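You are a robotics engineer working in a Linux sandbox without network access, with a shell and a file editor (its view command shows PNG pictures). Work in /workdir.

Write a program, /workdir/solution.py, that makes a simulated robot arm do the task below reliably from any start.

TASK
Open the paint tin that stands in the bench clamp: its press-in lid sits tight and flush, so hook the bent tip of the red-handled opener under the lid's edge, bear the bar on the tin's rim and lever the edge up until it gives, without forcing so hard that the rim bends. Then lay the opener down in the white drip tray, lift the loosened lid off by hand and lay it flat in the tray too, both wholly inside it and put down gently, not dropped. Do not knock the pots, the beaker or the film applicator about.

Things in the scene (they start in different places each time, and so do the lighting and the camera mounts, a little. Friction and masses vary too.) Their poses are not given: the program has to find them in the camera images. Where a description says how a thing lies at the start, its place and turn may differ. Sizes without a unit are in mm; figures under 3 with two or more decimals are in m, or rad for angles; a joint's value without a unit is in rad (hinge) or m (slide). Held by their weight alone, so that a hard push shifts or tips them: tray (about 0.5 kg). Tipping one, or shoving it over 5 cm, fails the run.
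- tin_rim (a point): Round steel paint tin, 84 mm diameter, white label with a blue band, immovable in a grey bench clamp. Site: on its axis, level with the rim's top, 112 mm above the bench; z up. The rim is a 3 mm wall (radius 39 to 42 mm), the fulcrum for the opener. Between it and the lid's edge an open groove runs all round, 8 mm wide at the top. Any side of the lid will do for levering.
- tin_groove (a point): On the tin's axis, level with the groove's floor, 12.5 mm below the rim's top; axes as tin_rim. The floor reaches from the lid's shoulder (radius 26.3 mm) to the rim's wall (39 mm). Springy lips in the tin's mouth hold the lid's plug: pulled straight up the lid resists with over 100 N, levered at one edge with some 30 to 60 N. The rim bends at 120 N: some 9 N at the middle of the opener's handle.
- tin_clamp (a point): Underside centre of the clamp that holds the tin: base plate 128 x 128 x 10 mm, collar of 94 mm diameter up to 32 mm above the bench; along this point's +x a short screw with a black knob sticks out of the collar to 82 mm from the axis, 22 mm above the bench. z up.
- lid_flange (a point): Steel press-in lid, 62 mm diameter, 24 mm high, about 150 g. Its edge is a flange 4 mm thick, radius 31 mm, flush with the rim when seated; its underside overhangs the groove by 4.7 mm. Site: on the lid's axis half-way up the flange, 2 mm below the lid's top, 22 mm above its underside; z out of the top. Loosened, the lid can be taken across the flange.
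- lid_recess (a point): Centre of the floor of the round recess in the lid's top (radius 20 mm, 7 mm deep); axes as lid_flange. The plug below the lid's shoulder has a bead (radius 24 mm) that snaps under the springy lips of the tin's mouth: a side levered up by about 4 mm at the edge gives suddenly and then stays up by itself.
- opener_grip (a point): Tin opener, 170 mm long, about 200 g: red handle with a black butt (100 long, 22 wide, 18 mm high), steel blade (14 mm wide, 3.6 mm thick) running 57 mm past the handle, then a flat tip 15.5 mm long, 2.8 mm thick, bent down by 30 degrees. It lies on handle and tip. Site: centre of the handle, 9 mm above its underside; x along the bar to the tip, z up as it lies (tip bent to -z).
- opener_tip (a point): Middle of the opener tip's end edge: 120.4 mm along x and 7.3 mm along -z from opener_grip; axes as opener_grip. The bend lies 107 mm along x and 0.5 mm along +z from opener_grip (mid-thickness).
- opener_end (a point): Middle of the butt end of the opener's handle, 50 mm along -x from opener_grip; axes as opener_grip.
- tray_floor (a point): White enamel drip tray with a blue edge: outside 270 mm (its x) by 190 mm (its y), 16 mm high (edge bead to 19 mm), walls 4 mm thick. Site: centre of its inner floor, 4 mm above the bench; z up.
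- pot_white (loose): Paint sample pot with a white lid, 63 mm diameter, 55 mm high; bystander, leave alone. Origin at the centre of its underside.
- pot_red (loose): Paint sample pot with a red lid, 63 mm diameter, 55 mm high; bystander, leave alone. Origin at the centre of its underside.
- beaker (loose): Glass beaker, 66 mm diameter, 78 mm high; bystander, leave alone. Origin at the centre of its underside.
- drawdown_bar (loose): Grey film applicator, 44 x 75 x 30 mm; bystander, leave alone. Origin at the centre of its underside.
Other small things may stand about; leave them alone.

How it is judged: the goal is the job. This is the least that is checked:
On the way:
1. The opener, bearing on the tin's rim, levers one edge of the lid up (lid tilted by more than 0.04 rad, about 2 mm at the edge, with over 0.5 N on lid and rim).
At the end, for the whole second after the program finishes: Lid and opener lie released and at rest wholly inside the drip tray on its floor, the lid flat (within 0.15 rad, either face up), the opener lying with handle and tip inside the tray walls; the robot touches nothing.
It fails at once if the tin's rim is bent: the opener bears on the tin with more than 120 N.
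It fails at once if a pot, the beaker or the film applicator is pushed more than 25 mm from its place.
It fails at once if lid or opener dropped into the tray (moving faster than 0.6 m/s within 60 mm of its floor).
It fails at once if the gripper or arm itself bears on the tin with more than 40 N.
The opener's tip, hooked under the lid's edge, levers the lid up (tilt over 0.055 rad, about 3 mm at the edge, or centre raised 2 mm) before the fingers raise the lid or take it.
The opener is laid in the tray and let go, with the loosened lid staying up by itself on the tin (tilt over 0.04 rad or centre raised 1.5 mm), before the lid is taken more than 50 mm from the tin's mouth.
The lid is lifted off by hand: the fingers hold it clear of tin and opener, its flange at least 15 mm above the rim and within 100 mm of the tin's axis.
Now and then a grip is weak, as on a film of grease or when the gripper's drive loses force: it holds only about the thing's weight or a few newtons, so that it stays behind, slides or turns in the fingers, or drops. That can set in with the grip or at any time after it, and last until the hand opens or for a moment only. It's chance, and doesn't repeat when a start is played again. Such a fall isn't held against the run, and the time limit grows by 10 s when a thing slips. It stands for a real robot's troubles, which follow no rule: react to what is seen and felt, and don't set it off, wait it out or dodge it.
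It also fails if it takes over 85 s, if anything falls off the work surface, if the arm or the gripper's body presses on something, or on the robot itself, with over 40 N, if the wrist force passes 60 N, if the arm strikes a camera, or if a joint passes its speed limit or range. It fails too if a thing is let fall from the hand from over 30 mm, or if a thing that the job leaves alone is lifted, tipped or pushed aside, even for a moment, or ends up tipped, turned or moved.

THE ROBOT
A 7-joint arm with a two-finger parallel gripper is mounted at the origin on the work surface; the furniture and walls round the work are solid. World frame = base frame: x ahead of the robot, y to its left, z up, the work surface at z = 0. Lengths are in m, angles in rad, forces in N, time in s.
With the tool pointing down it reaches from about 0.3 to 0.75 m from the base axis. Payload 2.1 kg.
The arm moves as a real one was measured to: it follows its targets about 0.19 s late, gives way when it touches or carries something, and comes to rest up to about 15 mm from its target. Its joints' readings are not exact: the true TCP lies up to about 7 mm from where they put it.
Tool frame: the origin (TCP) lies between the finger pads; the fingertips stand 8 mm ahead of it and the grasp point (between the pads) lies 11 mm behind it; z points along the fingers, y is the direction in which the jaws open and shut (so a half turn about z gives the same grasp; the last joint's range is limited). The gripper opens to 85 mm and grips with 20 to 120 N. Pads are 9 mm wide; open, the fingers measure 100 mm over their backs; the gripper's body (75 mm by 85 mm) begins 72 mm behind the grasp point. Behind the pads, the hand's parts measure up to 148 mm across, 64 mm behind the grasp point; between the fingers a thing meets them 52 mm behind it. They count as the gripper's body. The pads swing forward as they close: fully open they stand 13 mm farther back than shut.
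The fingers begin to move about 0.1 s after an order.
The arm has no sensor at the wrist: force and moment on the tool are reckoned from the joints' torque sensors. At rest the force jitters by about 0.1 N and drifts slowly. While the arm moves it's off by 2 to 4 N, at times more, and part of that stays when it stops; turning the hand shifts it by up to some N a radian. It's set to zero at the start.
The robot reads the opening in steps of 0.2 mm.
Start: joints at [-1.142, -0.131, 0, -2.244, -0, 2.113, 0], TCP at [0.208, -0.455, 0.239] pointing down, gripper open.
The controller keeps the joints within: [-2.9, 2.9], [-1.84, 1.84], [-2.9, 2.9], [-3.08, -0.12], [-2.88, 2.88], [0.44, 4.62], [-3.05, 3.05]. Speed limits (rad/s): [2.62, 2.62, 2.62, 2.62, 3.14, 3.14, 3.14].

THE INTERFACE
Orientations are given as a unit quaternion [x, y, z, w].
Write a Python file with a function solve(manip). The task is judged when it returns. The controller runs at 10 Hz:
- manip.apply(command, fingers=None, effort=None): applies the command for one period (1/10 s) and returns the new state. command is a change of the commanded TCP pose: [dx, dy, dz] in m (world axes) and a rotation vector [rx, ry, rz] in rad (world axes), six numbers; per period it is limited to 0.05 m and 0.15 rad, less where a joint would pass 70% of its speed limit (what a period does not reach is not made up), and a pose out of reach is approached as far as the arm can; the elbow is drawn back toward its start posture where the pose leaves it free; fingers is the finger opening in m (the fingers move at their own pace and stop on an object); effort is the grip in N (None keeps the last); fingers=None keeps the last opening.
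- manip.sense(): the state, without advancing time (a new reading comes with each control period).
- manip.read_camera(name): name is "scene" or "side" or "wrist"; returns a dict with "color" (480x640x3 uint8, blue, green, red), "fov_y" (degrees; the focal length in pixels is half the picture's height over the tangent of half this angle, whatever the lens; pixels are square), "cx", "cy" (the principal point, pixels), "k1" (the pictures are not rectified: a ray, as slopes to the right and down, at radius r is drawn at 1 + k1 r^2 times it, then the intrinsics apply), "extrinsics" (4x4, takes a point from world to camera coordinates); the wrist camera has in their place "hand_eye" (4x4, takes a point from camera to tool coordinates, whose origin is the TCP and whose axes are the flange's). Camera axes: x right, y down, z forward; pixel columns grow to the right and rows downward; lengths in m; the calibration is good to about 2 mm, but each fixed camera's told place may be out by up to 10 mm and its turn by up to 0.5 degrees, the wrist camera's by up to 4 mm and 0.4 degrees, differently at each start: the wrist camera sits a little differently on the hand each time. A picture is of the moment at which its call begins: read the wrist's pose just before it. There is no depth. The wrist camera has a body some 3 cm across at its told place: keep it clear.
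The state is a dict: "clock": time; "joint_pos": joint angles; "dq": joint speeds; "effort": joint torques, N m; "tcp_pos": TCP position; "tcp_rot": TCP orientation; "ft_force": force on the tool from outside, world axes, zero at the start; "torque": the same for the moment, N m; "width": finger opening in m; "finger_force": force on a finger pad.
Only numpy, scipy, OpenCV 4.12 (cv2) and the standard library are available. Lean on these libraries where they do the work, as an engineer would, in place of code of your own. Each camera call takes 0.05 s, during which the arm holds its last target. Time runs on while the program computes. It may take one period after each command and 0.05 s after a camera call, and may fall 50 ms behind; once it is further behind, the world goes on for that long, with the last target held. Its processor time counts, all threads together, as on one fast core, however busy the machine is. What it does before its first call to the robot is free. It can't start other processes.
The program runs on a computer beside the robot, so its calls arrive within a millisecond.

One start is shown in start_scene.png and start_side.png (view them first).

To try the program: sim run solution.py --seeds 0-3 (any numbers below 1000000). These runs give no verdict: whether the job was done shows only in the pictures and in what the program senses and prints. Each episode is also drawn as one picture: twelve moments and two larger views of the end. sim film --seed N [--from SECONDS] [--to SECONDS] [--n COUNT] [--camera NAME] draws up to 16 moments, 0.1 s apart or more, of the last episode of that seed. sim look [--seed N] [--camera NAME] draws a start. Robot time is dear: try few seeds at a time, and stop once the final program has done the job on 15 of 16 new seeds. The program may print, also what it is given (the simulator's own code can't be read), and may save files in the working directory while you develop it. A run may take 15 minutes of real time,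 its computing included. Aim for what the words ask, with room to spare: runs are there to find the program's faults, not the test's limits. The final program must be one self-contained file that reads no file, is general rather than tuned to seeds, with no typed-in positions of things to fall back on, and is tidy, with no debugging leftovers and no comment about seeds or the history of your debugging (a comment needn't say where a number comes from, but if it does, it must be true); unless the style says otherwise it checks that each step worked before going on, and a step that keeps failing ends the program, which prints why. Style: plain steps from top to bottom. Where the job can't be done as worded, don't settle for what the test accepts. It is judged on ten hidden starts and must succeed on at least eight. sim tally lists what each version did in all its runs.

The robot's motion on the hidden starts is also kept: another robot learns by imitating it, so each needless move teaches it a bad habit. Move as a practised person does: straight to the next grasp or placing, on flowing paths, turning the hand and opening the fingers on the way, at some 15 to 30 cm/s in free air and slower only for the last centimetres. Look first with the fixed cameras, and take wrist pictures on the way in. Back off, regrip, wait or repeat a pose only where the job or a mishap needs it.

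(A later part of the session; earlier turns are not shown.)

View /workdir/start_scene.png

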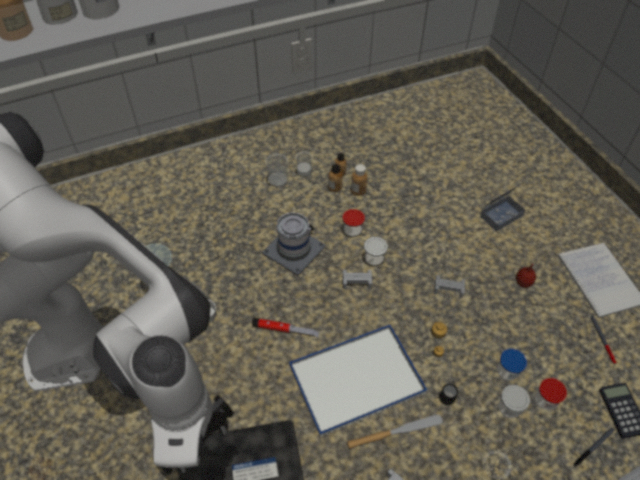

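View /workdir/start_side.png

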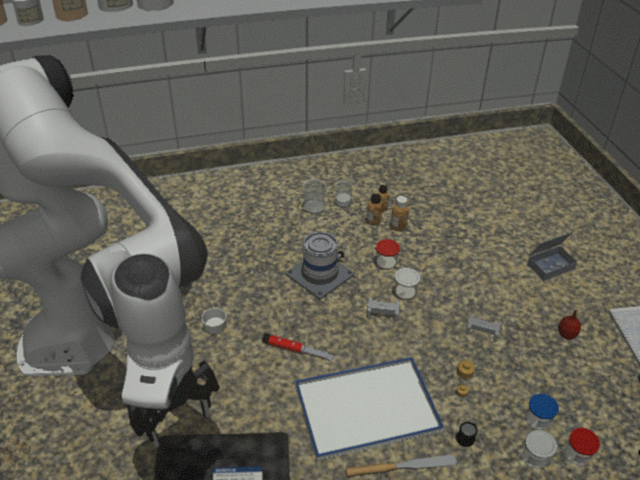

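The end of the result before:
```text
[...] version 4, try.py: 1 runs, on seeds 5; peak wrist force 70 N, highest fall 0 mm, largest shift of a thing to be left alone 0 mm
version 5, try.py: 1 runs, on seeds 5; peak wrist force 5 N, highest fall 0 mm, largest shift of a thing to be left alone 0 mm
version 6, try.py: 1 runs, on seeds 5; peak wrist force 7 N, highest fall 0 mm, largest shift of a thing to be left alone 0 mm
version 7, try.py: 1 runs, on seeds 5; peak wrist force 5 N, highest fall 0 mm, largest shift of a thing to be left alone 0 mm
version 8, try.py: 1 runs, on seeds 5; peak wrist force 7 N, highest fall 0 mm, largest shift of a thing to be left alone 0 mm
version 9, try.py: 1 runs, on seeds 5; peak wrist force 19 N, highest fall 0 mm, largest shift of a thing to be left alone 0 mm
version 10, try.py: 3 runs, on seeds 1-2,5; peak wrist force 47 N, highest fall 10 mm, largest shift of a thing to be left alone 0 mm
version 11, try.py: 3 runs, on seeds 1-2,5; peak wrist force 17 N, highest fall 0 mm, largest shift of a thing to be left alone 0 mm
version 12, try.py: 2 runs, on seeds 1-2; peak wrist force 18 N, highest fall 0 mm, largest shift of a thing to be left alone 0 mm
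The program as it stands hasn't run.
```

```bash
cd /workdir && sed -n 336,670p dev.py
```

```bash
cd /workdir && ls d pics; python3 show.py 60649
```

View /workdir/m.png

```text
        centre = fit.x
    print('   tin', centre * 1000, (centre - guess) * 1000, [len(e) for e in edges], np.sum(np.abs(fit.fun) < 0.0004)) #D
    return centre if np.sum(np.abs(fit.fun) < 0.0004) >= 45 and abs(centre[2] - RIM_Z) < 0.012 else None


def locate_lid(view, guess, reach, either_face=False):
    """The centre of the lid's upper face, at the height of guess."""
    faces = [(RECESS_R, FLANGE_R)] + either_face * [(BEAD_R,)]
    for radii in faces:
        centre, score = spot_circles(view, guess, radii, reach)
        print('   lid', centre * 1000, (centre - guess) * 1000, round(score, 2)) #D
        if score > 0.3:
            return centre
    return None


def lid_lift(view, tin, heading):
    """How much higher the lid's near edge stands than its far edge, in a slanting view along heading."""
    def arcs(start, stop):
        return heading + rad(np.outer([1, -1], np.arange(start, stop, 2)).ravel())
    far = circle_edges(view, tin, FLANGE_R + 0.0015, 0.005, arcs(1, 41), -1)
    near = circle_edges(view, tin, FLANGE_R - 0.005, 0.009, arcs(130, 164), -1)
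    if min(len(far), len(near)) < 12:
        return None
    level = view.on_plane(np.vstack([far, near]), tin[2])
    nearness = 0.5 - (level - tin) @ along(heading) / (2 * FLANGE_R)

    def misfit(x):
        points = level + (view.eye - level) * (x[2] * nearness / (view.eye[2] - tin[2]))[:, None]
        return np.linalg.norm(points[:, :2] - x[:2], axis=1) - FLANGE_R
    fit = least_squares(misfit, at_height(tin, 0), loss="soft_l1", f_scale=0.0002, x_scale=0.001, max_nfev=20)
    print('   lift %.2f' % (fit.x[2] * 1000), len(far), len(near), np.median(np.abs(fit.fun[len(far):])) * 1000) #D
    return fit.x[2]


# ---------------------------------------------------------------- moving

# The arm's links (offset, length, twist in degrees) and a spring, damper and friction model of how it follows.
LINKS = [(0, 0.333, 0), (0, 0, -90), (0, 0.316, 90), (0.0825, 0, 90), (-0.0825, 0.384, -90), (0, 0, 90),
         (0.088, 0, 90)]
FLANGE_TO_TCP = 0.183
JOINT_STIFFNESS, FLANGE_STIFFNESS = [25.0, 19.0, 31.0, 15.5, 22.0, 15.5, 6.2], [200.0] * 3 + [9.0] * 3
JOINT_DAMPING, FLANGE_DAMPING = [3.3, 4.9, 4.1, 4.1, 2.5, 1.6, 0.8], [19.5] * 3 + [1.3] * 3
JOINT_INERTIA, FLANGE_INERTIA = [0.18, 0.22, 0.15, 0.07, 0.03, 0.03, 0.03], [1.4] * 3 + [0.0] * 3
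FRICTION = np.array([0.3, 0.5, 0.24, 0.48, 0.68, 0.37, 0.24])
FEEDBACK = np.array([0.37, 0.63, 0.37, 0.63, 0.63, 0.63, 0.63])
JOINT_STEP = 0.06 * np.array([2.62] * 4 + [3.14] * 3)  # per period, a little under what the controller allows
LAG = 0.19
WRIST_RANGE = rad([15, 353])  # headings, from the line robot-hand, that the last joint can take


def jacobian(joints, point):
    T, columns = np.eye(4), []
    for (a, d, alpha), q in zip(LINKS, joints):
        ca, sa, c, s = np.cos(rad(alpha)), np.sin(rad(alpha)), np.cos(q), np.sin(q)
        T = T @ [[c, -s, 0, a], [s * ca, c * ca, -sa, -d * sa], [s * sa, c * sa, ca, d * ca], [0, 0, 0, 1]]
        columns.append(np.r_[np.cross(T[:3, 2], point - T[:3, 3]), T[:3, 2]])
    return np.array(columns).T


def twist(to, start):
    """Shift and rotation vector from one (position, rotation matrix) to another."""
    return np.r_[to[0] - start[0], Rot.from_matrix(to[1] @ start[1].T).as_rotvec()]


def displaced(pose, change):
    return pose[0] + change[:3], Rot.from_rotvec(change[3:]).as_matrix() @ pose[1]


def within_wrist_range(heading, place):
    """The heading, wound so that the last joint can take it at that place."""
    return azimuth(place) + np.clip((heading - azimuth(place) - rad(4)) % (2 * np.pi) + rad(4), *WRIST_RANGE)


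class Arm:
    """Steers a point of the hand by (x, y, z, heading, pitch). Moves are smooth and add up where they overlap."""

    def __init__(self, manip):
        self.manip, self.state = manip, manip.sense()
        self.sent = p, R = self.tcp
        self.goal = np.r_[p, within_wrist_range(azimuth(-R[:, 0]), p), 0.0]
        self.home = self.goal.copy()
        self.point, self.mount = np.zeros(3), np.zeros(3)
        self.moves, self.sliding, self.error, self.bias = [], np.zeros(7), np.zeros(6), np.zeros(6)
        self.touching = False
        self.fingers = self.effort = None
        self.load = self.least_width = 0.0

    @property
    def now(self):
        return self.manip.sense()["clock"]

    @property
    def tcp(self):
        return np.array(self.state["tcp_pos"]), Rot.from_quat(self.state["tcp_rot"]).as_matrix()

    @property
    def place(self):
        p, R = self.tcp
        return p + R @ self.point

    def planned(self, t):
        x = self.goal.copy()
        for start, duration, change in self.moves:
            s = np.clip((t - start) / duration, 0, 1)
            x -= change * (1 - s * s * (3 - 2 * s))
        return x

    def pose(self, t):
        x = self.planned(t)
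        R = hand_rot(x[3], x[4])
        return x[:3] - R @ self.point, R

    def velocity(self, t):
        return twist(self.pose(t + 0.05), self.pose(t - 0.05)) / 0.1

    def steer_by(self, point):
        """Steer another point of the hand from now on; for use while the hand is not turning."""
        self.goal[:3] += hand_rot(*self.goal[3:]) @ (point - self.point)
        self.point = point

    def move(self, duration, place=None, heading=None, pitch=None, delay=0.0):
        """Plan a move; tick, run and wait carry it out."""
        goal = self.goal.copy()
        for index, value in ((slice(3), place), (3, heading), (4, pitch)):
            if value is not None:
                goal[index] = value
        self.moves.append((self.now + delay, duration, goal - self.goal))
        self.goal = goal

    def duration(self, place, heading, pitch):
        return max(0.7 + np.linalg.norm(place - self.goal[:3]) / 0.27, abs(heading - self.goal[3]) / 0.85,
                   abs(pitch - self.goal[4]) / 0.38)

    def travel(self, place, heading, pitch, over=0.0):
        """Plan one arc to place: up first, at least to the height over, and down last."""
        self.touching = False
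        top = max(self.goal[2], place[2], over)
        rise, sink, delay = top - self.goal[2], top - place[2], 0.0
        if rise > 0.01:
            self.move(0.55 + rise / 0.25, at_height(self.goal, top))
            delay = 0.27 + rise / 0.5
        across = self.duration(at_height(place, top), heading, pitch)
        self.move(across, at_height(place, top), heading, pitch, delay)
        if sink > 0:
            down = 0.6 + sink / 0.2
            self.move(down, place, delay=delay + max(across - 0.65 * down, 0))

    def brake(self):
        """Give up the planned moves and come smoothly to rest."""
        t = self.now
        x = self.planned(t)
        change = (x - self.planned(t - 0.1)) / 0.1 * 0.4
        self.moves, self.goal = [(t - 0.3, 0.6, change)], x + change / 2
        self.run(0.1)

    def left(self):
        """Time until the arm arrives."""
        return max((start + duration for start, duration, _ in self.moves), default=0) + LAG - self.now

    def tick(self):
        """One period: command the planned pose, offset by what friction, damping and load would cost."""
        self.state = self.manip.sense()
        t, joints, (p, R) = self.state["clock"], self.state["joint_pos"], self.tcp
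        self.moves = [m for m in self.moves if m[0] + m[1] > t - 0.5]
        J, F = jacobian(joints, p), jacobian(joints, p - FLANGE_TO_TCP * R[:, 2])
        inverse = np.linalg.pinv(J)
        stiffness, damping, inertia = (np.diag(joint) + F.T @ np.diag(flange) @ F for joint, flange in (
            (JOINT_STIFFNESS, FLANGE_STIFFNESS), (JOINT_DAMPING, FLANGE_DAMPING), (JOINT_INERTIA, FLANGE_INERTIA)))
        self.error = twist(self.pose(t - LAG), (p, R))
        error = inverse @ self.error
        drift = inverse @ (self.velocity(t - LAG) - J @ self.state["dq"])
        speed = inverse @ self.velocity(t + 0.015)
        acceleration = inverse @ (self.velocity(t - 0.02) - self.velocity(t - 0.12)) / 0.1
        wanted = inverse @ self.velocity(t + 0.065) + 6.0 * error + 0.23 * drift
        self.sliding += 0.37 * (np.tanh(wanted / 0.018) - self.sliding)
        torque = FRICTION * self.sliding + damping @ speed + inertia @ acceleration + self.load * J[2]
        if not self.touching:
            self.bias += 0.18 * np.clip(self.error, -0.003, 0.003)
        offset = self.bias + J @ (np.linalg.solve(stiffness, torque) + FEEDBACK * error + 0.05 * drift)
        command = twist(displaced(self.pose(t - 0.03), offset), self.sent)
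        command /= max(1, np.linalg.norm(command[:3]) / 0.049, np.linalg.norm(command[3:]) / 0.149,
                       *np.abs(inverse @ command) / JOINT_STEP)
        self.sent = displaced(self.sent, command)
        self.state = self.manip.apply(command, fingers=self.fingers, effort=self.effort)
        if self.state["width"] < self.least_width:
            self.load = self.least_width = 0.0
            raise Slipped("it left the fingers")

    def run(self, until=0.0):
        while self.left() > until:
            self.tick()

    def wait(self, seconds):
        for _ in range(round(seconds * 10)):
            self.tick()

    def lower(self, depth, aside=0.0, speed=0.02, force=2.0, give=0.0013):
        """Go on from the planned move, slowly down by up to depth; stop and say True if something bears the hand."""
        self.run(0.55)
        self.move(depth / speed, self.goal[:3] - depth * UP + aside)
        self.wait(0.3)
        self.touching = True
        lightest = self.state["ft_force"][2]
        while self.left() > 0:
            self.tick()
            lightest = min(lightest, self.state["ft_force"][2])
            trace.append('%.1f/%.1f/%.1f' % (self.place[2] * 1000, self.error[2] * 1000, self.state["ft_force"][2])) #D
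            if self.state["ft_force"][2] > lightest + force and self.error[2] < -give:
                self.goal, self.moves = self.planned(self.now), []
                self.goal[2] = self.place[2]
                print('   touch', self.now, *trace); trace.clear() #D
                return True
        print('   no touch', self.now, *trace); trace.clear() #D
        return False

    def close(self, effort, widths, weight):
        """Grip a thing that reads between the two widths; from now on tick raises Slipped if it is lost."""
        self.fingers, self.effort, self.touching = max(widths[0] - 0.006, 0.0), effort, True
        self.wait(0.2)
        for _ in range(6):
            before = self.state["width"]
            self.tick()
            if before - self.state["width"] < 0.0005:
                break
        print('   closed', self.now, self.state["width"], self.state["finger_force"], self.error * 1000, self.state["ft_force"]) #D
        if not widths[0] < self.state["width"] < widths[1] or self.state["finger_force"] < 0.3 * effort:
            self.open(self.state["width"] + 0.007)
            raise Slipped("the fingers got no firm hold")
        self.load, self.least_width = weight, widths[0]

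    def open(self, width):
        self.fingers, self.load, self.least_width = min(width, 0.085), 0.0, 0.0
        self.wait(0.4)
        self.steer_by(np.zeros(3))

    def look(self):
        """One wrist picture, as a view in world axes and as one in tool axes."""
        self.state = self.manip.sense()
        cam = self.manip.read_camera("wrist")
        R, eye = cam["hand_eye"][:3, :3], cam["hand_eye"][:3, 3] + self.mount
        p, hand = self.tcp
        return View(cam, hand @ R, p + hand @ eye), View(cam, R, eye)


# ---------------------------------------------------------------- the steps

def survey(views):
    """Tin, tray and opener, averaged over the fixed cameras that agree on them."""
    def seen(name, find):
        found = [thing for thing in map(find, views) if thing is not None]
        if not found:
            raise Failed(f"the fixed cameras do not show the {name}")
        return found

    def mean(points):
        return np.mean([p for p in points if np.linalg.norm(p - points[0]) < 0.05], axis=0)
    trays, openers = seen("tray", find_tray), seen("opener", find_opener)
    return (mean(seen("tin", find_tin)), trays[0]._replace(centre=mean([t.centre for t in trays])),
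            openers[0]._replace(origin=mean([o.origin for o in openers])))


def above_opener(opener, tin):
    """Place, heading and pitch from which the hand comes down on the lying opener."""
    heading = within_wrist_range(opener.heading, opener.origin)
    near_tin = np.hypot(*(opener.origin - 0.035 * along(heading) - tin)[:2]) < 0.1
    near_base = np.hypot(*opener.origin[:2]) < 0.6 and np.cos(heading - azimuth(opener.origin)) > 0.6
    lean = SMALL_LEAN if near_tin or near_base else LEAN
    return opener.origin + 0.08 * UP - 0.02 * along(heading), heading, -lean


def approach_opener(arm, opener, tin):
    """Go straight from the start to above the opener, checking the wrist camera's mount on the way."""
    place, heading, pitch = above_opener(opener, tin)
    arm.move(arm.duration(place, heading, pitch), place, heading, pitch)
    for time_left in (1.05, 0.85, 0.65):
        arm.run(time_left)
        shift = mount_error(arm.look()[1])
        if shift is not None:
            arm.mount = shift
            return


def reach_for_opener(arm, opener):
    """Come down round the handle, aiming by wrist pictures; returns the opener's pose."""
    located = False
    for time_left, duration in ((0.55, 1.1), (0.7, 0.5)):
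        arm.run(time_left)
        pose = locate_lying(arm.look()[0], opener)
        arm.fingers = 0.045
        print('   opener', arm.now, pose, arm.error * 1000) #D
        if pose is not None:
            opener, located = pose, True
        elif not located:
            arm.run()
            opener = find_opener(arm.look()[0]) or opener
        turn = np.clip(arm.goal[3] + wrap(opener.heading - arm.goal[3]) - azimuth(opener.origin), *WRIST_RANGE)
        arm.move(duration, on_opener(opener, GRIP), azimuth(opener.origin) + turn)
    arm.run(0.25)
    return opener


def grip_opener(arm, pitch):
    """Close on the handle of the opener, which lies at that pitch; returns the hold and a picture of it."""
    arm.close(100, (0.008, 0.03), weight=2.1)
    R = hand_rot(0, arm.goal[4]).T @ bar_rot(0, pitch)
    view = arm.look()[1]
    origin = -R @ GRIP
    return Hold(origin, R, find_rivets(view, view.project(origin + RIVETS @ R.T))), view


def has_shifted(view, hold, tolerance):
    """Whether the rivets have moved by more than tolerance pixels since the hold was taken."""
    if hold.rivets is None:
        return False
    rivets = find_rivets(view, hold.rivets)
    print('   shift', None if rivets is None else (rivets - hold.rivets).ravel()) #D
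    return rivets is None or np.abs(rivets - hold.rivets).max() > tolerance


def look_holding(arm, hold):
    views = arm.look()
    if has_shifted(views[1], hold, 0.9):
        raise Slipped("it moved in the fingers")
    return views


def aim_tip(hold, tin, heading, radius, height):
    """The TCP's place for the tip to be at that radius and height of the tin, ready to enter the groove."""
    R = hand_rot(heading, ENTRY_PITCH - lean_of(hold))
    return tin - radius * along(heading) + height * UP - R @ in_hand(hold, TIP)


def carry_to_tin(arm, hold, first_view, tin, heading):
    """Bring the tip over the groove, measuring the hold on the way."""
```

```text
d:
fix_12654.pkl
fix_17683.pkl
fix_28855.pkl
fix_38847.pkl
fix_40641.pkl
fix_61589.pkl
fix_65176.pkl
fix_87815.pkl
p.npy
p0.pkl
p2.npy
p3.npy
p_e.npy
p_f.npy
p_g.npy
run_17683.pkl
run_32153.pkl
run_55675.pkl
run_60649.pkl
run_a.pkl
run_b.pkl
run_c.pkl
run_d.pkl
run_e.pkl
run_f.pkl
run_g.pkl
run_h.pkl
run_i.pkl
run_j.pkl
w0.png

pics:
film_18_5.png
film_19_5.png
film_20_5.png
film_21_5.png
film_22_5.png
film_23_5.png
film_26_1.png
film_26_2.png
film_26_5.png
film_29_1.png
film_29_2.png
film_29_5.png
film_31_1.png
film_31_2.png
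look_1.png
look_2.png
look_3.png
look_4.png
look_5.png
look_6.png
part_0_1.png
```

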